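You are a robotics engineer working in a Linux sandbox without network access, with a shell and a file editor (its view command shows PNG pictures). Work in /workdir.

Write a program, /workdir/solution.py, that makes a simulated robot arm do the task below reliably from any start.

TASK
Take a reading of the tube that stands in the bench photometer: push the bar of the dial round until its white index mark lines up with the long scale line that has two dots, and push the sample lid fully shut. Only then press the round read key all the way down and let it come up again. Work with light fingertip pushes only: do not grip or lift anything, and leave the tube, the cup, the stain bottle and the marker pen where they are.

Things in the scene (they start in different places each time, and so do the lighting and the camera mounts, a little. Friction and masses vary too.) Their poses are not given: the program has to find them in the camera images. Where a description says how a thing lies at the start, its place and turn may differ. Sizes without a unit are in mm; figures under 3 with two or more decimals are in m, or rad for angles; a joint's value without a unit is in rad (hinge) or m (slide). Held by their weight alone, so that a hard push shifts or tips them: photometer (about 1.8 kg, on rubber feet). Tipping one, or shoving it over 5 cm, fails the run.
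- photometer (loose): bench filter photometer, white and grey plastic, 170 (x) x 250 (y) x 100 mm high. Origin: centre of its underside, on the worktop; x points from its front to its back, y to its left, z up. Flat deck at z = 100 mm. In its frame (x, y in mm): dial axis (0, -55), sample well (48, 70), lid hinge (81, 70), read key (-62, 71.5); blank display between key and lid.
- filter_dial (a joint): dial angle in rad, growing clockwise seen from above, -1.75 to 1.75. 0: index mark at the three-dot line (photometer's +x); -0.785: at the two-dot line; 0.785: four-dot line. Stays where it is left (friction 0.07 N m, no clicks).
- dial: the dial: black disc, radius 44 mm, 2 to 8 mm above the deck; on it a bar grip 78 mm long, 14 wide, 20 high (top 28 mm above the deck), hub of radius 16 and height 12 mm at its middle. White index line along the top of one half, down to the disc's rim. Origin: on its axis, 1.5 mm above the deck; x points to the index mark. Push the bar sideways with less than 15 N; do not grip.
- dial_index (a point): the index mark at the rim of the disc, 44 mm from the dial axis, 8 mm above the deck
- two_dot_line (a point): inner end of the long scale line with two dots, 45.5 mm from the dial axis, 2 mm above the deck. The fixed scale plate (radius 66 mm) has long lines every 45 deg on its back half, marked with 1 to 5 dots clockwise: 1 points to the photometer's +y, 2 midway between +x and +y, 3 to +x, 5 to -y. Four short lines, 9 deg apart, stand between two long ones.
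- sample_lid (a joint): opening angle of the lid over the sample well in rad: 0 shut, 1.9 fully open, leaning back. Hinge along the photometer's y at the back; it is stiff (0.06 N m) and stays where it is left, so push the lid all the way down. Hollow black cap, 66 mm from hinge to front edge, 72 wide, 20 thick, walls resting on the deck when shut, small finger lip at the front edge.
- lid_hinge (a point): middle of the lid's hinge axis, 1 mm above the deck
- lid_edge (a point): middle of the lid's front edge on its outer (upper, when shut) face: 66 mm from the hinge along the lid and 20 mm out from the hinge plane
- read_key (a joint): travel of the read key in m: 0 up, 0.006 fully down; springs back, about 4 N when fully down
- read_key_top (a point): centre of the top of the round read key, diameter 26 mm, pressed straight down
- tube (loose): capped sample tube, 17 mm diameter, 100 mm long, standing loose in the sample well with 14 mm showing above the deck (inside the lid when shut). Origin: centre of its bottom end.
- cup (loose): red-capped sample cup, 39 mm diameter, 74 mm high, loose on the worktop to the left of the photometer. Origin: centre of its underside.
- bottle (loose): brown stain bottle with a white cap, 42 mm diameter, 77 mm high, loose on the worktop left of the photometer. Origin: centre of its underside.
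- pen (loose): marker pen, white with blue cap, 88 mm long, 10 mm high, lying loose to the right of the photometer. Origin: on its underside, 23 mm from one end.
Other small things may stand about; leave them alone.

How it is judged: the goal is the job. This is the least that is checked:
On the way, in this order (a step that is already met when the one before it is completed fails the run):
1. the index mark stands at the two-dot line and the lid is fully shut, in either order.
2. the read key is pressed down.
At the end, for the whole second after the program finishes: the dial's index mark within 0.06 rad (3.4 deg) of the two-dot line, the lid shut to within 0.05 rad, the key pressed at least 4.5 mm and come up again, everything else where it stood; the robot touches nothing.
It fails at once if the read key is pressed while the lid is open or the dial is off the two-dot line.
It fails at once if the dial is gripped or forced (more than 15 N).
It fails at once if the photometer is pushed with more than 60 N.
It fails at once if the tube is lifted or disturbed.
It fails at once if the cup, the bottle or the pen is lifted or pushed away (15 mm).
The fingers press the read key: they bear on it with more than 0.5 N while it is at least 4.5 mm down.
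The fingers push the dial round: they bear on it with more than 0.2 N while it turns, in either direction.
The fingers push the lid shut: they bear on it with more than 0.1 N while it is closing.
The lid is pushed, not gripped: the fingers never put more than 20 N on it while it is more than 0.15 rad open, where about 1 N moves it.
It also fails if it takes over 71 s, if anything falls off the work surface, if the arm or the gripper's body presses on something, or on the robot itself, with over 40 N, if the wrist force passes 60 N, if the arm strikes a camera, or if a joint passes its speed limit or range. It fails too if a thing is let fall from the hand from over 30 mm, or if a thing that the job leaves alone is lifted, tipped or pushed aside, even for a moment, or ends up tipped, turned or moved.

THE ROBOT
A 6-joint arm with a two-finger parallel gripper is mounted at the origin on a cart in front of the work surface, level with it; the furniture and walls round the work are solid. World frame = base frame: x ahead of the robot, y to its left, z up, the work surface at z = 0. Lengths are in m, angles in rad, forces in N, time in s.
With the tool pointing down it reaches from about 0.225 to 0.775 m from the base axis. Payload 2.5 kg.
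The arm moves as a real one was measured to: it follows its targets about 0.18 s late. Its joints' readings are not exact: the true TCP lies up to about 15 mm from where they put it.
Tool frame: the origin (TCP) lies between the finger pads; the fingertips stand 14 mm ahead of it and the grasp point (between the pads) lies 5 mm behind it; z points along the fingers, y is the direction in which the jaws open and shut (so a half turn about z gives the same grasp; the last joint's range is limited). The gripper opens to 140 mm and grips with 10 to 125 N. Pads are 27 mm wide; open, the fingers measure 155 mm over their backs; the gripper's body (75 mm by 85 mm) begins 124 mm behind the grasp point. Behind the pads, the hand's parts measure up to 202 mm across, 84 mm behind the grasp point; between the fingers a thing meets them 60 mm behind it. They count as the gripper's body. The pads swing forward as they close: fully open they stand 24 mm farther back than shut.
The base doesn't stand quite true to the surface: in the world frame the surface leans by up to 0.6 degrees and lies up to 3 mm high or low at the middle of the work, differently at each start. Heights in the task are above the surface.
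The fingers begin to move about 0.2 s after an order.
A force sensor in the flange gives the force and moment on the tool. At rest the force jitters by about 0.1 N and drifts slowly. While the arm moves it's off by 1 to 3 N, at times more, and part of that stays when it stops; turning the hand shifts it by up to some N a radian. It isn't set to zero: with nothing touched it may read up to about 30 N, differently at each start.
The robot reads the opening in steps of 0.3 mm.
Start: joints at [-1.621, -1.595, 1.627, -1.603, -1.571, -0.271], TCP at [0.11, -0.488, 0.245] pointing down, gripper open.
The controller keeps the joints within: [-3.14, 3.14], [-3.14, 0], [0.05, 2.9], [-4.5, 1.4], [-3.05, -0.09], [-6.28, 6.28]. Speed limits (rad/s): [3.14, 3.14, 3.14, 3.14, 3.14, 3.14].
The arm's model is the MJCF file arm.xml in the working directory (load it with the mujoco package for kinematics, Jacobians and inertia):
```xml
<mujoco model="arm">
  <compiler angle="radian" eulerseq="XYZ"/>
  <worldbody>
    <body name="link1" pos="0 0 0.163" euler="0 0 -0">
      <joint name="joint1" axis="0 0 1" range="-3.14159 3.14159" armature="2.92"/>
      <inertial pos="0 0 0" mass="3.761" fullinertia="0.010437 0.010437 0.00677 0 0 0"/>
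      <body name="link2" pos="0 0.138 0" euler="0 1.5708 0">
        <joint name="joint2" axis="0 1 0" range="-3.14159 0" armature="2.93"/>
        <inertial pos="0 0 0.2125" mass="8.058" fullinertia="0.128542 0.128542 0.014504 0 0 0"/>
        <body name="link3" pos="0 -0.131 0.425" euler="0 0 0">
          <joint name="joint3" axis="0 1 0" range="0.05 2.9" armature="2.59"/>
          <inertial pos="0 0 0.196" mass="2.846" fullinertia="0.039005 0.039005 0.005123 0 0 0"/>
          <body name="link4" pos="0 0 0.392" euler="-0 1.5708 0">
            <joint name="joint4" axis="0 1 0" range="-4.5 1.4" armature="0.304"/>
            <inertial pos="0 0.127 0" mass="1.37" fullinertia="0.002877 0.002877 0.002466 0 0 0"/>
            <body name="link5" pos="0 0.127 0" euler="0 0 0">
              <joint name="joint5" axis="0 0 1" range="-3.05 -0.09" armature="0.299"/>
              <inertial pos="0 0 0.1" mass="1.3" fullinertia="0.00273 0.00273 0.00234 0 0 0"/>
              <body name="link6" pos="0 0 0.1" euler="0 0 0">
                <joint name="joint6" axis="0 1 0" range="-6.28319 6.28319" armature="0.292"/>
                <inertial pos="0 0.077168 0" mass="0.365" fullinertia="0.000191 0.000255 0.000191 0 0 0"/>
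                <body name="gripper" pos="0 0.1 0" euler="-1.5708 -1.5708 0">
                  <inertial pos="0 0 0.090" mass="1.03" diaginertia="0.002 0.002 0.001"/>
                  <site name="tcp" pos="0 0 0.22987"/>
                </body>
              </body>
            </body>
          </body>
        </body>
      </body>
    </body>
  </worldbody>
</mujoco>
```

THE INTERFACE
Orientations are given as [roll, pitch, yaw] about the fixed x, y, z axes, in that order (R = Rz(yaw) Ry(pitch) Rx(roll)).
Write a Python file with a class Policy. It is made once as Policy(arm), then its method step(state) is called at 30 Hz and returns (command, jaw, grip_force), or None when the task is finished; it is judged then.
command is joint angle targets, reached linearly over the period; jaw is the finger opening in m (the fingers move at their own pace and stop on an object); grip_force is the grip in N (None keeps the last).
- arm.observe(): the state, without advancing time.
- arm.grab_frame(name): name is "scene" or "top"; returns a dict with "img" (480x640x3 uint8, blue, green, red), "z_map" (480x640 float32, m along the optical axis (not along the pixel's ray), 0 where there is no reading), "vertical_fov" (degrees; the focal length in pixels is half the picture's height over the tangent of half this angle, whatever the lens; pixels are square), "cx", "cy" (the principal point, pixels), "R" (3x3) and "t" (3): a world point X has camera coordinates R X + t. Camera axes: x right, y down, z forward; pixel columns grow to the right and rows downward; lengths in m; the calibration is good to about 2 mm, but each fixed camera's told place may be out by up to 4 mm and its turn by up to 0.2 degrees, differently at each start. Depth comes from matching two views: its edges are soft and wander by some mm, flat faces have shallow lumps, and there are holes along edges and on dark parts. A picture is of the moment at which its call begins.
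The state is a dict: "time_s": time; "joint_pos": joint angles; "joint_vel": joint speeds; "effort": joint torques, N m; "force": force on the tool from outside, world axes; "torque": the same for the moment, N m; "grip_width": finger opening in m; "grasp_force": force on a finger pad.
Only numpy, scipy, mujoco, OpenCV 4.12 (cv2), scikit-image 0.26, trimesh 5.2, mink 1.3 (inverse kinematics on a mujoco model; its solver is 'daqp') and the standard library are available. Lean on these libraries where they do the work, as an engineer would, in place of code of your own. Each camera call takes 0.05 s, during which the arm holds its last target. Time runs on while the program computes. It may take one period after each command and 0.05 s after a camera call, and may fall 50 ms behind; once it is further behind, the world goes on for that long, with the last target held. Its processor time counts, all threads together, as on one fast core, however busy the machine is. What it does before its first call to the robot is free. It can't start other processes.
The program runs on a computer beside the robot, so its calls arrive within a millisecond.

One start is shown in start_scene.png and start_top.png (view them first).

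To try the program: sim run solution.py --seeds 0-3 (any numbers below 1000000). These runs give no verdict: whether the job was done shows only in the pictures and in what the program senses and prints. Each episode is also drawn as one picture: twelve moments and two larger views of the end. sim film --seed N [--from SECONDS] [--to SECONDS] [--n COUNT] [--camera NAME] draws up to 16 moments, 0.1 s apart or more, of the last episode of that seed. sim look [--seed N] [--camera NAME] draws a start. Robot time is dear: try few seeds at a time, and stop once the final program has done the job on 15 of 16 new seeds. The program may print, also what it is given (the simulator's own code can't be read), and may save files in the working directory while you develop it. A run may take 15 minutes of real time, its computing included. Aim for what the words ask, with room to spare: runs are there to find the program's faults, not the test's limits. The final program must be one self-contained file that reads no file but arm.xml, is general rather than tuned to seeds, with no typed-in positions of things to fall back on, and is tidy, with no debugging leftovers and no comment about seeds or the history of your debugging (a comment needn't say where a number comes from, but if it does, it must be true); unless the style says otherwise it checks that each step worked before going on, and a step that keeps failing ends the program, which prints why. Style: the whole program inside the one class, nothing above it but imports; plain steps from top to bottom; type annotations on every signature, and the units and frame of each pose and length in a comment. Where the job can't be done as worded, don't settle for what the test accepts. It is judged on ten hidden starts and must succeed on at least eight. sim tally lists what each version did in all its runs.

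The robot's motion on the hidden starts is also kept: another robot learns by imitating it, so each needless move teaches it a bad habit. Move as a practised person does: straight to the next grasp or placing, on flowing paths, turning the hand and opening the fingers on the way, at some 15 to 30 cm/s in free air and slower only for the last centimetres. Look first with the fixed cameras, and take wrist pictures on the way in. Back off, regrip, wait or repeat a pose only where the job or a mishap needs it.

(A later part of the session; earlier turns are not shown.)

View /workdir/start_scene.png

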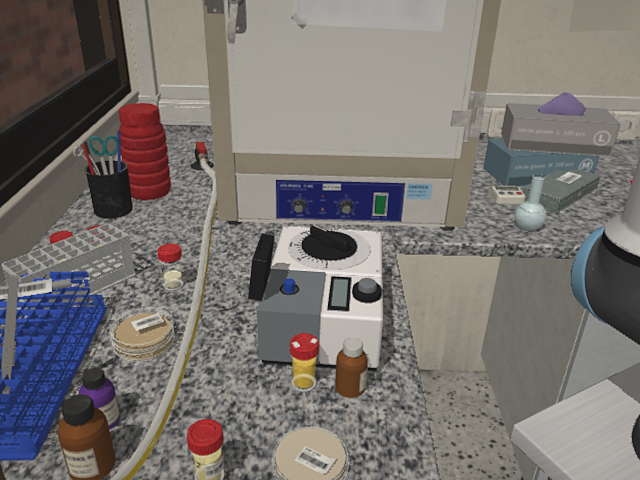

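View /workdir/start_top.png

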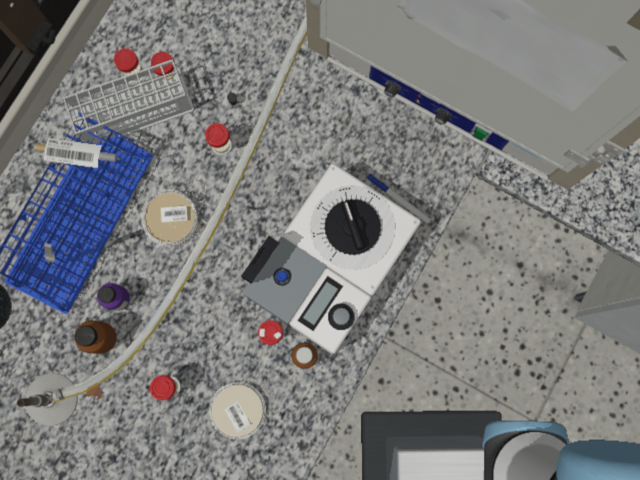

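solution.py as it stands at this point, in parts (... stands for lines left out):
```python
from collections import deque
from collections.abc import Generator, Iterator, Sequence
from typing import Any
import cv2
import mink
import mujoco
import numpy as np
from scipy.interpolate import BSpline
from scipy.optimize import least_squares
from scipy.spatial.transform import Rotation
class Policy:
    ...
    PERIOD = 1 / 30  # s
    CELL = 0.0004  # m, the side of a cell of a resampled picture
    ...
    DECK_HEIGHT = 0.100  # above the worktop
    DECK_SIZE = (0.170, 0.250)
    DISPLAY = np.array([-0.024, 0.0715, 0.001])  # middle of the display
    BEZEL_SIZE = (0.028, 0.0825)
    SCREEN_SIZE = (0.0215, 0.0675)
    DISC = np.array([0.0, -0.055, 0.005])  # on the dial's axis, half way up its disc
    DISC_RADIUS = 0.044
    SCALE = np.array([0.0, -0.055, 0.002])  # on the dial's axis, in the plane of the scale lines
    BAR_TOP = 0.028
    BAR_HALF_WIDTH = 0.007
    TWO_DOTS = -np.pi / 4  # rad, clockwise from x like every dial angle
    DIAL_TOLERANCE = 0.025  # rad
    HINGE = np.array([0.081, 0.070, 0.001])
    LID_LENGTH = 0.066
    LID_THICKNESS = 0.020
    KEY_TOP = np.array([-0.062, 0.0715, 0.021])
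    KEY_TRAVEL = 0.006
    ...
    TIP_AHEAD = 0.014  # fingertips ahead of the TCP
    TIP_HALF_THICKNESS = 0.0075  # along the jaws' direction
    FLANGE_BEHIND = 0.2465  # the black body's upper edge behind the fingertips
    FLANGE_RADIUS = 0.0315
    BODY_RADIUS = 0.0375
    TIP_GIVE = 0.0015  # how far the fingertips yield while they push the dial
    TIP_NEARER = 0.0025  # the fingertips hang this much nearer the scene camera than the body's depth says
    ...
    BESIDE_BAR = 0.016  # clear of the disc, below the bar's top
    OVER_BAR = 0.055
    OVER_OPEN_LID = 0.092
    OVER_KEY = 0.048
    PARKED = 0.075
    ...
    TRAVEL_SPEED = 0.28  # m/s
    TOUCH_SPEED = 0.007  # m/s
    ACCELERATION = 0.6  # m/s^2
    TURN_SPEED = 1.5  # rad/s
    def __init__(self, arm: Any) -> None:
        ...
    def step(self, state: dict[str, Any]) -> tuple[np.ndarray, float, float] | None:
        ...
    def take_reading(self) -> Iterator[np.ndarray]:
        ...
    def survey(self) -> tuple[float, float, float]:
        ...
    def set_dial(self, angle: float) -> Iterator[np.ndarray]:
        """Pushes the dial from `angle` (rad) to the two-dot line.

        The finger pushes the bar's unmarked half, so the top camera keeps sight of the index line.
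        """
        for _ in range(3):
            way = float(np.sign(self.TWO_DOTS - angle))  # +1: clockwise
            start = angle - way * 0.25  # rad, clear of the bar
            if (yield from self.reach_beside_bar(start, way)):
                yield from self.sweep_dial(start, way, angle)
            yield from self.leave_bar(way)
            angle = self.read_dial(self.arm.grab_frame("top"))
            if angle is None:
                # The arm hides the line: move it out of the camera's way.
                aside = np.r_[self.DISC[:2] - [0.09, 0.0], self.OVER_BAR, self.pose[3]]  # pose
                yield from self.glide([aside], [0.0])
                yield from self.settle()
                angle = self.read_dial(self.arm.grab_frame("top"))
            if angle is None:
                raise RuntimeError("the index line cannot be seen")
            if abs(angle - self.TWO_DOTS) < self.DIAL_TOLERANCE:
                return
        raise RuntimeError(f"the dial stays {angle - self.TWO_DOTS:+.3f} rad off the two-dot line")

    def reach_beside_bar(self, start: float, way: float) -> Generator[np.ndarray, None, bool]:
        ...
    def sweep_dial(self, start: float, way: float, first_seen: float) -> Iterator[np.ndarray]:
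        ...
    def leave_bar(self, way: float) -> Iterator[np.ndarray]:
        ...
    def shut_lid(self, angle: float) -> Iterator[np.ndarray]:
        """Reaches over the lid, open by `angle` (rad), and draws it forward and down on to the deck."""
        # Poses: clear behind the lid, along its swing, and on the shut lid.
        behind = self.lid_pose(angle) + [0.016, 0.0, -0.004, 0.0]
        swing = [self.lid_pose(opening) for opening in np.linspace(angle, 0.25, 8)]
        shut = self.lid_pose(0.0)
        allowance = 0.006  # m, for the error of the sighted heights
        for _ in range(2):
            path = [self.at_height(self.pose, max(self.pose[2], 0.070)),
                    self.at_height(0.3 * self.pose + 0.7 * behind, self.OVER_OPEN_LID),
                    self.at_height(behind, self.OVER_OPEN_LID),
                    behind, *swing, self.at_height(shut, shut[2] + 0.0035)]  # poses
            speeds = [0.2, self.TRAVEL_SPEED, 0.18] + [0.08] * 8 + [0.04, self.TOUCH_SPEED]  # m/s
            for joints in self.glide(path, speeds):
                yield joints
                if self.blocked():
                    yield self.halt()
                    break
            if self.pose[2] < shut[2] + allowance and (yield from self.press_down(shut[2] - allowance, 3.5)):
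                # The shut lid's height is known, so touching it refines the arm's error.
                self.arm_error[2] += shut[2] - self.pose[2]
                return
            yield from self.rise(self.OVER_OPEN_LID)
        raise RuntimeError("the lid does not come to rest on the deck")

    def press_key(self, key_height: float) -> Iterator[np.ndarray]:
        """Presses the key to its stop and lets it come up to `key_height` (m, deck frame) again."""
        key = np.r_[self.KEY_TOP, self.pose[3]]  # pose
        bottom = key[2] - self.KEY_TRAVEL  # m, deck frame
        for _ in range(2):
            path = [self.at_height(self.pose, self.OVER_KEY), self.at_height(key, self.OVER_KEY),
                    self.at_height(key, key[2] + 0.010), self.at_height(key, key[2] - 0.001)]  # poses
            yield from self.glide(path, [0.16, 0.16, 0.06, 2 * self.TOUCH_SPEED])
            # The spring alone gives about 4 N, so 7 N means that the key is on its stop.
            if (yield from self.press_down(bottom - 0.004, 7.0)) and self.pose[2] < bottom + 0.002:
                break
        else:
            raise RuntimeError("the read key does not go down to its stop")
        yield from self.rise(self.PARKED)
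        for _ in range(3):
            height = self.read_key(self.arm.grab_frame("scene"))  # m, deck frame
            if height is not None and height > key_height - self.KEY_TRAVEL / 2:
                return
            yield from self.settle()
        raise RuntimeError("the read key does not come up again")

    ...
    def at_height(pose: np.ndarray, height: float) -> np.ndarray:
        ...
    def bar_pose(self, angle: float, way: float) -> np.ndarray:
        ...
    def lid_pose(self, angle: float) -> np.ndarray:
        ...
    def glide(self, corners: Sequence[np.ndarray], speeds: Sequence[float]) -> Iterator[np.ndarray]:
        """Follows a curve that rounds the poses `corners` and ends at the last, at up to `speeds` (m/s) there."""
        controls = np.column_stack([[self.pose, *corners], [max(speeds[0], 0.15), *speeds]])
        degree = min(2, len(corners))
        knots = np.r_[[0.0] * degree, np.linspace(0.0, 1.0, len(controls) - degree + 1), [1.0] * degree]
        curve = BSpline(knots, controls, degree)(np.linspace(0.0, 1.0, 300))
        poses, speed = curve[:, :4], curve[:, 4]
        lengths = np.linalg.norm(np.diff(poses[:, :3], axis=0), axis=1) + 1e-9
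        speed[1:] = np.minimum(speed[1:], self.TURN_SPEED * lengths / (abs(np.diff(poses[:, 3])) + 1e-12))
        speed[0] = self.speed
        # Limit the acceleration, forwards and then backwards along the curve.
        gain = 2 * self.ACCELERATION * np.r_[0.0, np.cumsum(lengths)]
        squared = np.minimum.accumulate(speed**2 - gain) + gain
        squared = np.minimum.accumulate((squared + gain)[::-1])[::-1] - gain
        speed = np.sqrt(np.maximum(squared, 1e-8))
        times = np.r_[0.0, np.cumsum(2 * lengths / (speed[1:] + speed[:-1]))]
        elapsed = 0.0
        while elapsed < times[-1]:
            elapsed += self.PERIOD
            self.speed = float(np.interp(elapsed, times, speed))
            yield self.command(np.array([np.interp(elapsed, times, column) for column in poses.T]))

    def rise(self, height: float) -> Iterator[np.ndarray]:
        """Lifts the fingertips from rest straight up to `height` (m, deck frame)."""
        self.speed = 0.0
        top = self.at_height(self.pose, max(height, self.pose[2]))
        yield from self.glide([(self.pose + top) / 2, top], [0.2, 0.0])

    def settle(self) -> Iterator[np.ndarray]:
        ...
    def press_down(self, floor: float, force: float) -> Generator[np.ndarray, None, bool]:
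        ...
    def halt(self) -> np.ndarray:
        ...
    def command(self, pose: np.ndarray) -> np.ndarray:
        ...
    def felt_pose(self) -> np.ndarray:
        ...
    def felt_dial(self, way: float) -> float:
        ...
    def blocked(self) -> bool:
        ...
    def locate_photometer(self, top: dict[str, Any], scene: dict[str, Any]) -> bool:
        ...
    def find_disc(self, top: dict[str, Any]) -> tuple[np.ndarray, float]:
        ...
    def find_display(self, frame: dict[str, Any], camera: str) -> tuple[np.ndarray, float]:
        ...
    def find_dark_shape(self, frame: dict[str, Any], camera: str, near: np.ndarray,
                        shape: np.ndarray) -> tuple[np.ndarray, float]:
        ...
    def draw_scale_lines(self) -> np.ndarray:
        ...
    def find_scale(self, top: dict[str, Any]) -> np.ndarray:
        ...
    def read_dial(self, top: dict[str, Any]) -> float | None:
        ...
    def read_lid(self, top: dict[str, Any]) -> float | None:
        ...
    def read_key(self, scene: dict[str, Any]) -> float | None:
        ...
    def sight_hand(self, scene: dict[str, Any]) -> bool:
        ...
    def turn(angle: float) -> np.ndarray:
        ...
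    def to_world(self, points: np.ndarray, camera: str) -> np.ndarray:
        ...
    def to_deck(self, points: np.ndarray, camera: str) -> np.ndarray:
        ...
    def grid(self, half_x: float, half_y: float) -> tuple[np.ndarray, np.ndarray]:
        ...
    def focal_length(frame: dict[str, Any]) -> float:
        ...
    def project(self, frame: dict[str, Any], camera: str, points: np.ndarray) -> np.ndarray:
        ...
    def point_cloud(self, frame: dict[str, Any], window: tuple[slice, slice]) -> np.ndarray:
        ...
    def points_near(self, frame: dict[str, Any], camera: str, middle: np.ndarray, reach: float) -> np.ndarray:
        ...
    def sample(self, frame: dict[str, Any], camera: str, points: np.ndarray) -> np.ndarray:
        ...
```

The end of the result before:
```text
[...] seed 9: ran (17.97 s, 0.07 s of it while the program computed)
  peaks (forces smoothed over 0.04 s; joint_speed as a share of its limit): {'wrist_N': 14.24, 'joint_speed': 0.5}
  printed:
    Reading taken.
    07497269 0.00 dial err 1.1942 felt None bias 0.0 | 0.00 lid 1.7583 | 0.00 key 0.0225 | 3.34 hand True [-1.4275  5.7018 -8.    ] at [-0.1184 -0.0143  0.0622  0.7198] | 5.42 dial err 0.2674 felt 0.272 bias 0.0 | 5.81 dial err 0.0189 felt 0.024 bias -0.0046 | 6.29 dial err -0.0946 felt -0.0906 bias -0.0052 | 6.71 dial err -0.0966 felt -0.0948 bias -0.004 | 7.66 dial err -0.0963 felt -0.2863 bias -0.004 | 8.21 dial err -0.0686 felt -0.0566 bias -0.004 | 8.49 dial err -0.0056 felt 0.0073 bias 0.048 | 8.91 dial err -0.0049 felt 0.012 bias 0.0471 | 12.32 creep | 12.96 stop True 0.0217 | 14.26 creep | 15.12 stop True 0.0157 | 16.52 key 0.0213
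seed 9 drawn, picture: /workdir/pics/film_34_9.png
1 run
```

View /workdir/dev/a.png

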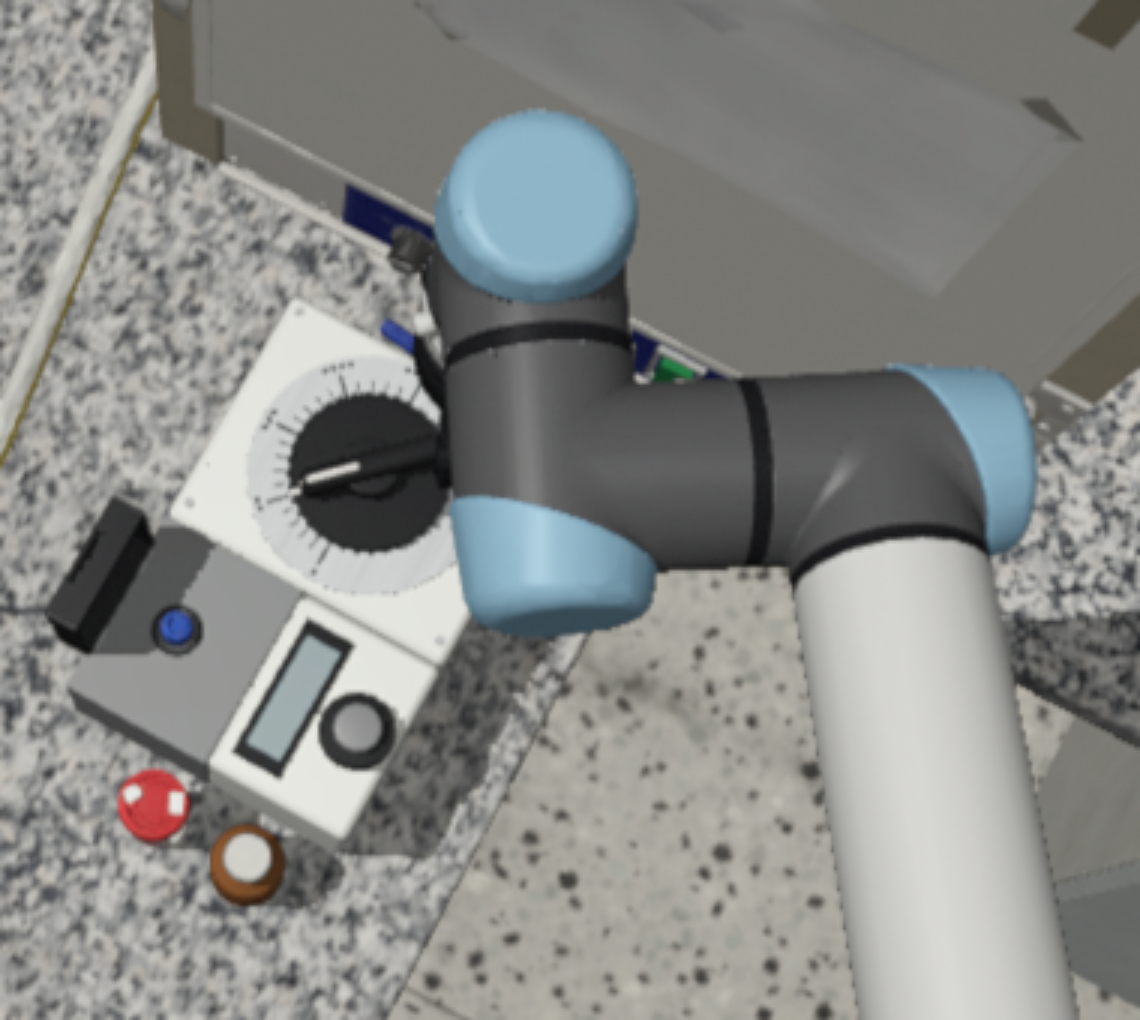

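```bash
cd /workdir; python - <<'E'
s=open('solution.py').read()
def rep(a,b):
    global s
    assert s.count(a)==1,(a,s.count(a)); s=s.replace(a,b)
rep("self.glide([(self.pose + top) / 2, top], [0.2, 0.0])","self.glide([top, top], [0.2, 0.0])")
rep("max(height, self.pose[2]))\n","max(height, self.pose[2]))  # pose\n")
rep("self.glide([aside], [0.0])","self.glide([aside, aside], [0.2, 0.0])")
rep("""        degree = min(2, len(corners))
        knots = np.r_[[0.0] * degree, np.linspace(0.0, 1.0, len(controls) - degree + 1), [1.0] * degree]
        curve = BSpline(knots, controls, degree)""","""        knots = np.r_[0.0, 0.0, np.linspace(0.0, 1.0, len(corners)), 1.0, 1.0]
        curve = BSpline(knots, controls, 2)""")
rep("[max(speeds[0], 0.15), *speeds]","[max(speeds[0], 0.15), *speeds]")
rep("axis=1) + 1e-9\n","axis=1) + 1e-9  # m\n")
rep("""< self.DIAL_TOLERANCE:
                return""","""< self.DIAL_TOLERANCE:
                print(f"Dial set, {angle - self.TWO_DOTS:+.3f} rad from the two-dot line.")
                return""")
rep("""                self.arm_error[2] += shut[2] - self.pose[2]
""","""                self.arm_error[2] += shut[2] - self.pose[2]
                print(f"Lid shut, {1000 * (self.pose[2] - shut[2]):+.1f} mm from its expected height.")
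""")
rep("""bottom + 0.002:
                break""","""bottom + 0.002:
                print(f"Key on its stop, {1000 * (key[2] - self.pose[2]):.1f} mm down.")
                break""")
open('solution.py','w').write(s)
E
cat solution.py; awk 'length>120' solution.py; sim run solution.py --seeds 100-103
```

```text
from collections import deque
from collections.abc import Generator, Iterator, Sequence
from typing import Any

import cv2
import mink
import mujoco
import numpy as np
from scipy.interpolate import BSpline
from scipy.optimize import least_squares
from scipy.spatial.transform import Rotation


class Policy:
    """Sets the photometer's dial, shuts its lid and presses its read key with closed fingertips.

    Lengths are in m, angles in rad, speeds in m/s, forces in N and times in s.
    World frame: the robot's base frame.
    Deck frame: the photometer's axes (x to its back, y to its left, z up), with the origin at the
    middle of its deck.
    Pose: [x, y, z, heading] in the deck frame. x, y, z is the middle of the closed fingertips,
    which always point straight down; heading is the jaws' direction, anticlockwise from x.
    """

    PERIOD = 1 / 30  # s
    CELL = 0.0004  # m, the side of a cell of a resampled picture

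    # The photometer: m, deck frame, unless marked.
    DECK_HEIGHT = 0.100  # above the worktop
    DECK_SIZE = (0.170, 0.250)
    DISPLAY = np.array([-0.024, 0.0715, 0.001])  # middle of the display
    BEZEL_SIZE = (0.028, 0.0825)
    SCREEN_SIZE = (0.0215, 0.0675)
    DISC = np.array([0.0, -0.055, 0.005])  # on the dial's axis, half way up its disc
    DISC_RADIUS = 0.044
    SCALE = np.array([0.0, -0.055, 0.002])  # on the dial's axis, in the plane of the scale lines
    BAR_TOP = 0.028
    BAR_HALF_WIDTH = 0.007
    TWO_DOTS = -np.pi / 4  # rad, clockwise from x like every dial angle
    DIAL_TOLERANCE = 0.025  # rad
    HINGE = np.array([0.081, 0.070, 0.001])
    LID_LENGTH = 0.066
    LID_THICKNESS = 0.020
    KEY_TOP = np.array([-0.062, 0.0715, 0.021])
    KEY_TRAVEL = 0.006

    # The closed hand: m, tool frame.
    TIP_AHEAD = 0.014  # fingertips ahead of the TCP
    TIP_HALF_THICKNESS = 0.0075  # along the jaws' direction
    FLANGE_BEHIND = 0.2465  # the black body's upper edge behind the fingertips
    FLANGE_RADIUS = 0.0315
    BODY_RADIUS = 0.0375
    TIP_GIVE = 0.0015  # how far the fingertips yield while they push the dial
    TIP_NEARER = 0.0025  # the fingertips hang this much nearer the scene camera than the body's depth says

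    # Heights of the fingertips: m, deck frame.
    BESIDE_BAR = 0.016  # clear of the disc, below the bar's top
    OVER_BAR = 0.055
    OVER_OPEN_LID = 0.092
    OVER_KEY = 0.048
    PARKED = 0.075

    # Motion of the fingertips.
    TRAVEL_SPEED = 0.28  # m/s
    TOUCH_SPEED = 0.007  # m/s
    ACCELERATION = 0.6  # m/s^2
    TURN_SPEED = 1.5  # rad/s

    def __init__(self, arm: Any) -> None:
        cv2.setNumThreads(1)
        self.arm = arm
        model = mujoco.MjModel.from_xml_path("arm.xml")
        self.commanded = mink.Configuration(model)
        self.measured = mink.Configuration(model)
        self.tcp_task = mink.FrameTask("tcp", "site", position_cost=1.0, orientation_cost=1.0)
        self.scale_lines = self.draw_scale_lines()
        self.state: dict[str, Any] = {}
        self.axes = np.eye(3)  # the deck's axes as columns, world frame
        self.origin: dict[str, np.ndarray] = {}  # the deck's origin as each camera sees it: m, world frame
        self.arm_error = np.zeros(3)  # true fingertips minus where the joints put them: m, deck frame
        self.hand_sighted = False
        self.correction = np.zeros(3)  # the part of arm_error faded into the commands: m, deck frame
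        self.pose = np.zeros(4)  # the last commanded pose
        self.speed = 0.0  # the last commanded speed, m/s
        self.forces: deque[np.ndarray] = deque(maxlen=30)  # the last second's readings: N, world frame
        self.dial_bias = 0.0  # dial angle seen minus dial angle the finger is placed for, rad
        self.job = self.take_reading()

    def step(self, state: dict[str, Any]) -> tuple[np.ndarray, float, float] | None:
        self.state = state
        self.forces.append(state["force"])
        joints = next(self.job, None)
        return None if joints is None else (joints, 0.0, 20.0)

    # ------------------------------------------------------------------ the job

    def take_reading(self) -> Iterator[np.ndarray]:
        """The whole job, as a stream of joint targets."""
        try:
            dial_angle, lid_angle, key_height = self.survey()
            yield from self.set_dial(dial_angle)
            yield from self.shut_lid(lid_angle)
            yield from self.press_key(key_height)
            print("Reading taken.")
        except RuntimeError as reason:
            print(f"Stopped: {reason}.")
            if self.pose.any():
                yield from self.rise(self.OVER_OPEN_LID)

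    def survey(self) -> tuple[float, float, float]:
        """Finds the photometer. Returns the dial and lid angles (rad) and the key's height (m, deck frame)."""
        for _ in range(3):
            top, scene = self.arm.grab_frame("top"), self.arm.grab_frame("scene")
            if not self.locate_photometer(top, scene):
                continue
            seen = self.read_dial(top), self.read_lid(top), self.read_key(scene)
            if None not in seen:
                self.state = self.arm.observe()
                self.commanded.update(self.state["joint_pos"])
                self.pose = self.felt_pose()
                return seen
        raise RuntimeError("the cameras do not show the photometer with its dial, lid and key")

    def set_dial(self, angle: float) -> Iterator[np.ndarray]:
        """Pushes the dial from `angle` (rad) to the two-dot line.

        The finger pushes the bar's unmarked half, so the top camera keeps sight of the index line.
        """
        for _ in range(3):
            way = float(np.sign(self.TWO_DOTS - angle))  # +1: clockwise
            start = angle - way * 0.25  # rad, clear of the bar
            if (yield from self.reach_beside_bar(start, way)):
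                yield from self.sweep_dial(start, way, angle)
            yield from self.leave_bar(way)
            angle = self.read_dial(self.arm.grab_frame("top"))
            if angle is None:
                # The arm hides the line: move it out of the camera's way.
                aside = np.r_[self.DISC[:2] - [0.09, 0.0], self.OVER_BAR, self.pose[3]]  # pose
                yield from self.glide([aside, aside], [0.2, 0.0])
                yield from self.settle()
                angle = self.read_dial(self.arm.grab_frame("top"))
            if angle is None:
                raise RuntimeError("the index line cannot be seen")
            if abs(angle - self.TWO_DOTS) < self.DIAL_TOLERANCE:
                print(f"Dial set, {angle - self.TWO_DOTS:+.3f} rad from the two-dot line.")
                return
        raise RuntimeError(f"the dial stays {angle - self.TWO_DOTS:+.3f} rad off the two-dot line")

    def reach_beside_bar(self, start: float, way: float) -> Generator[np.ndarray, None, bool]:
        """Swings in, sighting the hand on the way, and sets the finger down at dial angle `start` (rad).

        Returns whether it got there without meeting anything.
        """
        beside = self.bar_pose(start, way)  # pose
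        # Of the two headings that are alike, take the one that the wrist has to turn less for.
        here, there = (self.to_world(pose[:3], "scene") for pose in (self.pose, beside))  # m, world frame
        swing = np.arctan2(there[1], there[0]) - np.arctan2(here[1], here[0])  # rad
        self.pose[3] += np.pi * np.round((beside[3] - self.pose[3] - swing) / np.pi)
        # Poses: the path levels out 0.09 m before the dial, where the scene camera sees the whole hand.
        above = self.at_height(beside, self.OVER_BAR)
        before = above + (self.pose - above) * min(0.5, 0.09 / np.linalg.norm((beside - self.pose)[:2]))
        path = [self.at_height(before, self.OVER_BAR + 0.005), above, self.at_height(beside, self.BAR_TOP), beside]
        for joints in self.glide(path, [self.TRAVEL_SPEED, 0.12, 0.06, 0.025]):
            yield joints
            if self.blocked():
                yield self.halt()
                if not self.hand_sighted:
                    raise RuntimeError("the hand met something on its way to the photometer")
                return False
            gap = np.linalg.norm((self.felt_pose() - beside)[:2])  # m
            if not self.hand_sighted and gap < 0.10:
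                self.hand_sighted = self.sight_hand(self.arm.grab_frame("scene"))
                if not self.hand_sighted and gap < 0.04:
                    raise RuntimeError("the scene camera does not show the hand")
        return True

    def sweep_dial(self, start: float, way: float, first_seen: float) -> Iterator[np.ndarray]:
        """Carries the finger round the dial's axis from `start` (rad), slowing as the index closes in."""
        placed, rate = start, 0.4  # rad, rad/s
        # Each stage aims `short` of the line and ends with a look when `left` is left to turn (rad).
        for short, left in [(0.15, 0.40), (0.05, 0.13)] + [(0.0, 0.006)] * 4:
            deadline = self.state["time_s"] + 5.0
            while way * (self.TWO_DOTS - self.dial_bias - self.felt_dial(way)) > left:
                if self.blocked() or self.state["time_s"] > deadline:
                    yield self.halt()
                    return
                ahead = max(0.0, way * (self.TWO_DOTS - self.dial_bias - placed) - short)
                rate = min(rate + 4.0 * self.PERIOD, self.TURN_SPEED, np.sqrt(4.0 * ahead))
                placed += way * min(rate * self.PERIOD, ahead)
                yield self.command(self.bar_pose(placed, way))
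            felt = self.felt_dial(way)
            seen = self.read_dial(self.arm.grab_frame("top"))
            if seen is None:
                continue
            if short == 0.0 or abs(seen - first_seen) > 0.02:
                self.dial_bias = seen - felt
            if way * (self.TWO_DOTS - seen) < 0.015:
                return

    def leave_bar(self, way: float) -> Iterator[np.ndarray]:
        """Draws the finger 0.005 m back from the bar and up past its top, still moving at the end."""
        self.speed = 0.0
        back = self.pose - way * 0.005 * np.r_[self.turn(self.pose[3])[:, 0], 0.0]  # pose
        path = [self.at_height(back, back[2] + 0.004), self.at_height(back, self.BAR_TOP + 0.014)]  # poses
        yield from self.glide(path, [0.08, 0.12])

    def shut_lid(self, angle: float) -> Iterator[np.ndarray]:
        """Reaches over the lid, open by `angle` (rad), and draws it forward and down on to the deck."""
        # Poses: clear behind the lid, along its swing, and on the shut lid.
        behind = self.lid_pose(angle) + [0.016, 0.0, -0.004, 0.0]
        swing = [self.lid_pose(opening) for opening in np.linspace(angle, 0.25, 8)]
        shut = self.lid_pose(0.0)
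        allowance = 0.006  # m, for the error of the sighted heights
        for _ in range(2):
            path = [self.at_height(self.pose, max(self.pose[2], 0.070)),
                    self.at_height(0.3 * self.pose + 0.7 * behind, self.OVER_OPEN_LID),
                    self.at_height(behind, self.OVER_OPEN_LID),
                    behind, *swing, self.at_height(shut, shut[2] + 0.0035)]  # poses
            speeds = [0.2, self.TRAVEL_SPEED, 0.18] + [0.08] * 8 + [0.04, self.TOUCH_SPEED]  # m/s
            for joints in self.glide(path, speeds):
                yield joints
                if self.blocked():
                    yield self.halt()
                    break
            if self.pose[2] < shut[2] + allowance and (yield from self.press_down(shut[2] - allowance, 3.5)):
                # The shut lid's height is known, so touching it refines the arm's error.
                self.arm_error[2] += shut[2] - self.pose[2]
                print(f"Lid shut, {1000 * (self.pose[2] - shut[2]):+.1f} mm from its expected height.")
                return
            yield from self.rise(self.OVER_OPEN_LID)
        raise RuntimeError("the lid does not come to rest on the deck")

    def press_key(self, key_height: float) -> Iterator[np.ndarray]:
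        """Presses the key to its stop and lets it come up to `key_height` (m, deck frame) again."""
        key = np.r_[self.KEY_TOP, self.pose[3]]  # pose
        bottom = key[2] - self.KEY_TRAVEL  # m, deck frame
        for _ in range(2):
            path = [self.at_height(self.pose, self.OVER_KEY), self.at_height(key, self.OVER_KEY),
                    self.at_height(key, key[2] + 0.010), self.at_height(key, key[2] - 0.001)]  # poses
            yield from self.glide(path, [0.16, 0.16, 0.06, 2 * self.TOUCH_SPEED])
            # The spring alone gives about 4 N, so 7 N means that the key is on its stop.
            if (yield from self.press_down(bottom - 0.004, 7.0)) and self.pose[2] < bottom + 0.002:
                print(f"Key on its stop, {1000 * (key[2] - self.pose[2]):.1f} mm down.")
                break
        else:
            raise RuntimeError("the read key does not go down to its stop")
        yield from self.rise(self.PARKED)
        for _ in range(3):
            height = self.read_key(self.arm.grab_frame("scene"))  # m, deck frame
            if height is not None and height > key_height - self.KEY_TRAVEL / 2:
                return
            yield from self.settle()
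        raise RuntimeError("the read key does not come up again")

    # ------------------------------------------------------------------ where the finger goes

    @staticmethod
    def at_height(pose: np.ndarray, height: float) -> np.ndarray:
        """The same pose at another height (m, deck frame)."""
        return np.r_[pose[:2], height, pose[3]]

    def bar_pose(self, angle: float, way: float) -> np.ndarray:
        """The pose that touches the bar's unmarked end at dial `angle` (rad), to turn it `way` (+1: clockwise).

        The finger lies almost flat on the bar and spirals outwards as the dial turns: rubbing
        outwards helps the bar round, while rubbing inwards would wedge it and drag the photometer.
        """
        radius = 0.045 - 0.0045 * way * (self.TWO_DOTS - angle)  # m
        aside = way * (self.BAR_HALF_WIDTH + self.TIP_HALF_THICKNESS - self.TIP_GIVE)  # m, anticlockwise of the bar
        x, y, _ = self.DISC + self.turn(np.pi - angle) @ [radius, aside, 0.0]
        return np.array([x, y, self.BESIDE_BAR, np.pi / 2 - angle - way * 0.03])

    def lid_pose(self, angle: float) -> np.ndarray:
        """The pose that touches the lid's outer face when it is open by `angle` (rad)."""
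        inset = 0.012 + 0.005 * angle  # m from the front edge; shrinks so that the finger rubs outwards
        along, out = np.array([-np.cos(angle), 0, np.sin(angle)]), np.array([np.sin(angle), 0, np.cos(angle)])
        edge = self.HINGE + self.LID_LENGTH * along + self.LID_THICKNESS * out  # m, deck frame
        # While the lid leans back its edge rests on the finger's back; after that the tip is on its face.
        contact = edge - inset * (np.array([0.0, 0.0, 1.0]) if angle > np.pi / 2 else along)
< truncated lines 280-360 >
...elf.felt_pose()[3]

    def blocked(self) -> bool:
        """Whether the force has just risen by more than any push of this job needs."""
        return bool(np.linalg.norm(self.forces[-1] - np.median(self.forces, axis=0)) > 9.0)

    # ------------------------------------------------------------------ seeing

    def locate_photometer(self, top: dict[str, Any], scene: dict[str, Any]) -> bool:
        """Sets the deck frame: roughly from the deck's outline in depth, then from the disc and display."""
        points = self.point_cloud(top, np.s_[:, :])  # m, world frame
        level = (abs(points[..., 2] - self.DECK_HEIGHT - 0.008) < 0.022).astype(np.uint8)
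        level = cv2.morphologyEx(level, cv2.MORPH_CLOSE, np.ones((3, 3), np.uint8))
        level = cv2.morphologyEx(level, cv2.MORPH_OPEN, np.ones((15, 15), np.uint8))
        count, labels, stats, _ = cv2.connectedComponentsWithStats(level)
        if count < 2:
            return False
        deck = points[(labels == 1 + np.argmax(stats[1:, cv2.CC_STAT_AREA])) & (top["z_map"] > 0)]
        middle, sides, degrees = cv2.minAreaRect(deck[:, :2].astype(np.float32))
        if not np.allclose(sorted(sides), self.DECK_SIZE, atol=0.04):
            return False
        yaw = np.radians(degrees) + (np.pi / 2 if sides[0] > sides[1] else 0.0)
        self.origin["top"] = np.r_[middle, np.median(deck[:, 2])]

        # The outline fits either way round; the disc and display tell which.
        fits = []
        for self.axes in (self.turn(yaw), self.turn(yaw + np.pi)):
            (disc, disc_score), (display, display_score) = self.find_disc(top), self.find_display(top, "top")
            fits.append((min(disc_score, display_score), disc, display))
        score, disc, display = max(fits, key=lambda fit: fit[0])
        if score < 0.6:
            return False
        seen, known = display - disc, self.DISPLAY - self.DISC  # m, world frame and deck frame
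        self.axes = self.turn(np.arctan2(seen[1], seen[0]) - np.arctan2(known[1], known[0]))
        self.origin["top"] = disc - self.axes @ self.DISC

        # The hand is sighted with the scene camera, so the deck is placed in that camera's view too:
        # its height from a plane through the worktop round it, its place from the display.
        self.origin["scene"] = self.origin["top"].copy()
        under_display = np.r_[self.DISPLAY[:2], -self.DECK_HEIGHT]  # m, deck frame
        x, y, z = self.points_near(scene, "scene", under_display, 0.3)[::7].T
        worktop = (abs(z) < 0.018) & (x > -0.05) & (x < 0.32) & (y > -0.22) & (y < 0.38)
        if worktop.sum() < 500:
            return False
        terms, heights = np.column_stack([x, y, np.ones_like(x)])[worktop], z[worktop]
        plane = least_squares(lambda c: terms @ c - heights, np.zeros(3), loss="cauchy", f_scale=0.0015).x
        self.origin["scene"][2] += plane[2]
        display, score = self.find_display(scene, "scene")
        self.origin["scene"] = display - self.axes @ self.DISPLAY
        return score > 0.6

    def find_disc(self, top: dict[str, Any]) -> tuple[np.ndarray, float]:
        """The middle of the dial's disc (m, world frame) and how well it matches."""
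        x, y = self.grid(0.050, 0.050)
        return self.find_dark_shape(top, "top", self.DISC, np.hypot(x, y) < self.DISC_RADIUS)

    def find_display(self, frame: dict[str, Any], camera: str) -> tuple[np.ndarray, float]:
        """The middle of the display (m, world frame) and how well it matches."""
        x, y = self.grid(0.0165, 0.047)
        bezel, screen = ((abs(x) < a / 2) & (abs(y) < b / 2) for a, b in (self.BEZEL_SIZE, self.SCREEN_SIZE))
        return self.find_dark_shape(frame, camera, self.DISPLAY, bezel & ~screen)

    def find_dark_shape(self, frame: dict[str, Any], camera: str, near: np.ndarray,
                        shape: np.ndarray) -> tuple[np.ndarray, float]:
        """Finds a level black shape near a point (m, deck frame). Returns its middle (m, world frame) and score."""
        x, y = self.grid(*(np.array(shape.shape) // 2 * self.CELL + 0.02))
        view = self.sample(frame, camera, near + np.dstack([x, y, 0 * x]))
        black, white = np.percentile(view[::4, ::4], [3, 90])
        # Clipping well below white keeps shadows from counting.
        dark = -np.clip(view, black, black + 0.5 * (white - black)).astype(np.float32)
        scores = cv2.matchTemplate(dark, shape.astype(np.float32), cv2.TM_CCOEFF_NORMED)
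        _, score, _, (column, row) = cv2.minMaxLoc(scores)
        cell = row + shape.shape[0] // 2, column + shape.shape[1] // 2
        return self.to_world(near + [x[cell], y[cell], 0.0], camera), score

    def draw_scale_lines(self) -> np.ndarray:
        """A picture of the lines from the one-dot to the three-dot line, which the arm leaves in view."""
        x, y = self.grid(0.058, 0.058)
        lines = np.zeros(x.shape, np.float32)
        for number, angle in enumerate(np.linspace(0.0, np.pi / 2, 11)):
            along, across = x * np.cos(angle) + y * np.sin(angle), y * np.cos(angle) - x * np.sin(angle)
            outer_end = 0.051 if number % 5 else 0.056  # m from the axis
            lines += (along > 0.047) & (along < outer_end) & (abs(across) < 0.0007)
        return lines

    def find_scale(self, top: dict[str, Any]) -> np.ndarray:
        """The point (m, deck frame) that the dial's scale lines radiate from."""
        x, y = self.grid(0.068, 0.068)
        view = self.sample(top, "top", self.SCALE + np.dstack([x, y, 0 * x]))
        thin_and_dark = cv2.morphologyEx(view, cv2.MORPH_BLACKHAT, np.ones((9, 9), np.uint8))
        scores = cv2.matchTemplate(thin_and_dark, self.scale_lines, cv2.TM_CCORR)
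        x, y = self.grid(0.010, 0.010)
        best = np.unravel_index(scores.argmax(), scores.shape)
        weights = np.maximum(scores - 0.85 * scores[best], 0.0) * (np.hypot(x - x[best], y - y[best]) < 0.002)
        return self.SCALE + [np.average(x, weights=weights), np.average(y, weights=weights), 0.0]

    def read_dial(self, top: dict[str, Any]) -> float | None:
        """The dial's angle (rad) from the white line on its bar and the scale, or None if the line is hidden."""
        axis = self.find_scale(top)  # m, deck frame
        angles = np.arange(-1.9, 1.9, 0.008)[:, None, None]  # rad
        along = np.linspace(0.014, 0.034, 11)[:, None]  # m from the axis
        across = np.array([-0.0045, -0.001, 0.001, 0.0045])  # m from the line
        x = along * np.cos(angles) + across * np.sin(angles)
        y = across * np.cos(angles) - along * np.sin(angles)
        points = np.stack([x + axis[0], y + axis[1], np.full_like(x, self.BAR_TOP)], axis=-1)
        grey = self.sample(top, "top", points.reshape(len(angles), -1, 3)).reshape(x.shape)
        ridge = grey[..., 1:3].mean(axis=2) - grey[..., [0, 3]].max(axis=2)
        contrast = np.median(ridge, axis=1)
        if contrast.max() < 15:
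            return None
        near = abs(angles.ravel() - angles.ravel()[contrast.argmax()]) < 0.15
        weights = np.maximum(contrast - 0.5 * contrast.max(), 0.0) * near
        return float(np.average(angles.ravel(), weights=weights))

    def read_lid(self, top: dict[str, Any]) -> float | None:
        """The lid's opening angle (rad) from where its front edge stands in depth."""
        x, y, z = self.points_near(top, "top", self.HINGE, 0.09).T
        edge = (abs(y) < 0.025) & (z > 0.012) & (abs(np.hypot(x, z) - self.LID_LENGTH) < 0.012)
        if edge.sum() < 10:
            return None
        return float(np.median(np.arctan2(z[edge], -x[edge])) - self.LID_THICKNESS / 2 / self.LID_LENGTH)

    def read_key(self, scene: dict[str, Any]) -> float | None:
        """The height of the key's top (m, deck frame) in the scene camera's depth."""
        x, y, z = self.points_near(scene, "scene", self.KEY_TOP, 0.02).T
        on_key = (np.hypot(x, y) < 0.010) & (abs(z) < 0.012)
        return float(self.KEY_TOP[2] + np.median(z[on_key])) if on_key.sum() >= 10 else None

    def sight_hand(self, scene: dict[str, Any]) -> bool:
        """Sets the arm's error from the black hand in a scene picture taken at the present joint readings."""
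        tip = self.felt_pose()[:3] - self.correction  # m, deck frame
        eye = self.to_deck(-scene["R"].T @ scene["t"], "scene")  # m, deck frame
        # Columns: level away from the camera, level to its left, up.
        view = self.turn(np.arctan2(tip[1] - eye[1], tip[0] - eye[0]))
        error = np.zeros(3)  # m, along those columns

        # Range: from the depth of the round body and wrist.
        away, left, up = (self.points_near(scene, "scene", tip + [0.0, 0.0, 0.225], 0.06) @ view).T
        body = (abs(away + 0.02) < 0.045) & (abs(up) < 0.015)
        if body.sum() < 50:
            return False
        aside = left - np.median(left[body])
        front = body & (abs(aside) < 0.018)
        error[0] = np.median(away[front] + np.sqrt(self.BODY_RADIUS**2 - aside[front] ** 2))

        # Sideways: from the middle of the black fingers.
        left, up = self.grid(0.04, 0.018)
        strip = np.dstack([np.full_like(up, error[0]), left, up + 0.038])
        fingers = self.sample(scene, "scene", tip + strip @ view.T)
        black = np.percentile(fingers, 10)
        dark = fingers < 1.3 * black + 8
        widths = dark.sum(axis=0) * self.CELL
        clean = (widths > 0.012) & (widths < 0.036)
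        if clean.sum() < 20:
            return False
        error[1] = np.median((dark * left).sum(axis=0)[clean] / dark.sum(axis=0)[clean])

        # Height: from where the black body meets the bright flange.
        left, up = self.grid(0.006, 0.025)
        strip = np.dstack([np.full_like(up, error[0] - self.FLANGE_RADIUS), left + error[1], up + self.FLANGE_BEHIND])
        profile = self.sample(scene, "scene", tip + strip @ view.T).mean(axis=0)
        bright = profile > black + 0.5 * (np.median(profile[profile > 1.3 * black + 8]) - black)
        if bright[0] or not bright.any():
            return False
        error[2] = up[0, bright.argmax()]
        if np.linalg.norm(error) > 0.03:
            return False
        self.arm_error = view @ (error - [self.TIP_NEARER, 0.0, 0.0])
        return True

    # ------------------------------------------------------------------ frames and pictures

    @staticmethod
    def turn(angle: float) -> np.ndarray:
        """The rotation matrix for `angle` (rad) anticlockwise about z."""
        return Rotation.from_rotvec([0.0, 0.0, angle]).as_matrix()

    def to_world(self, points: np.ndarray, camera: str) -> np.ndarray:
        """Points (m) from the deck frame to the world frame as `camera` sees it."""
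        return points @ self.axes.T + self.origin[camera]

    def to_deck(self, points: np.ndarray, camera: str) -> np.ndarray:
        """Points (m) from the world frame as `camera` sees it to the deck frame."""
        return (points - self.origin[camera]) @ self.axes

    def grid(self, half_x: float, half_y: float) -> tuple[np.ndarray, np.ndarray]:
        """Coordinates (m) of the cells of a rectangle about zero; x runs along the rows' index."""
        rows, columns = round(half_x / self.CELL), round(half_y / self.CELL)
        x, y = np.mgrid[-rows:rows + 1, -columns:columns + 1] * self.CELL
        return x, y

    @staticmethod
    def focal_length(frame: dict[str, Any]) -> float:
        """The focal length in pixels."""
        return frame["img"].shape[0] / 2 / np.tan(np.radians(frame["vertical_fov"]) / 2)

    def project(self, frame: dict[str, Any], camera: str, points: np.ndarray) -> np.ndarray:
        """The pixels (column, row) of points (m, deck frame)."""
        seen = self.to_world(points, camera) @ frame["R"].T + frame["t"]
        return seen[..., :2] / seen[..., 2:] * self.focal_length(frame) + [frame["cx"], frame["cy"]]

    def point_cloud(self, frame: dict[str, Any], window: tuple[slice, slice]) -> np.ndarray:
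        """The point (m, world frame) of each pixel in `window`; the camera's own place where there is no depth."""
        depth = frame["z_map"][window]
        rows, columns = (index[window] for index in np.indices(frame["z_map"].shape))
        scale = depth / self.focal_length(frame)
        points = np.dstack([(columns - frame["cx"]) * scale, (rows - frame["cy"]) * scale, depth])
        return (points - frame["t"]) @ frame["R"]

    def points_near(self, frame: dict[str, Any], camera: str, middle: np.ndarray, reach: float) -> np.ndarray:
        """The depth points seen within about `reach` (m) of `middle`, relative to it (m, deck frame)."""
        pixels = self.project(frame, camera, middle + reach * np.vstack([np.eye(3), -np.eye(3)]))
        (left, upper), (right, lower) = np.maximum([pixels.min(axis=0), pixels.max(axis=0)], 0).astype(int)
        points = self.point_cloud(frame, np.s_[upper:lower, left:right])
        return (self.to_deck(points, camera) - middle).reshape(-1, 3)

    def sample(self, frame: dict[str, Any], camera: str, points: np.ndarray) -> np.ndarray:
        """The brightness (strongest colour channel) at a 2-D array of points (m, deck frame)."""
        brightness = np.maximum.reduce(cv2.split(frame["img"])).astype(np.float32)
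        pixels = self.project(frame, camera, points).astype(np.float32)
        return cv2.remap(brightness, pixels, None, cv2.INTER_LINEAR, borderMode=cv2.BORDER_REPLICATE)
seed 100: ran (15.68 s, 0.08 s of it while the program computed)
  peaks (forces smoothed over 0.04 s; joint_speed as a share of its limit): {'wrist_N': 12.11, 'joint_speed': 0.52}
  printed:
    Dial set, -0.008 rad from the two-dot line.
    Lid shut, +1.8 mm from its expected height.
    Key on its stop, 5.5 mm down.
    Reading taken.
seed 101: ran (15.42 s, 0.23 s of it while the program computed)
  peaks (forces smoothed over 0.04 s; joint_speed as a share of its limit): {'wrist_N': 12.34, 'joint_speed': 0.5}
  printed:
    Dial set, +0.002 rad from the two-dot line.
    Lid shut, -0.3 mm from its expected height.
    Key on its stop, 5.7 mm down.
    Reading taken.
seed 102: ran (15.55 s, 0.15 s of it while the program computed)
  peaks (forces smoothed over 0.04 s; joint_speed as a share of its limit): {'wrist_N': 11.55, 'joint_speed': 0.51}
  printed:
    Dial set, -0.005 rad from the two-dot line.
    Lid shut, +0.7 mm from its expected height.
    Key on its stop, 6.3 mm down.
    Reading taken.
seed 103: ran (14.82 s, 0.15 s of it while the program computed)
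  peaks (forces smoothed over 0.04 s; joint_speed as a share of its limit): {'wrist_N': 11.97, 'joint_speed': 0.5}
  printed:
    Dial set, +0.003 rad from the two-dot line.
    Lid shut, +0.2 mm from its expected height.
    Key on its stop, 6.2 mm down.
    Reading taken.
seed 100 drawn, picture: /workdir/pics/film_38_100.png
seed 101 drawn, picture: /workdir/pics/film_38_101.png
seed 102 drawn, picture: /workdir/pics/film_38_102.png
seed 103 drawn, picture: /workdir/pics/film_38_103.png
4 run
```

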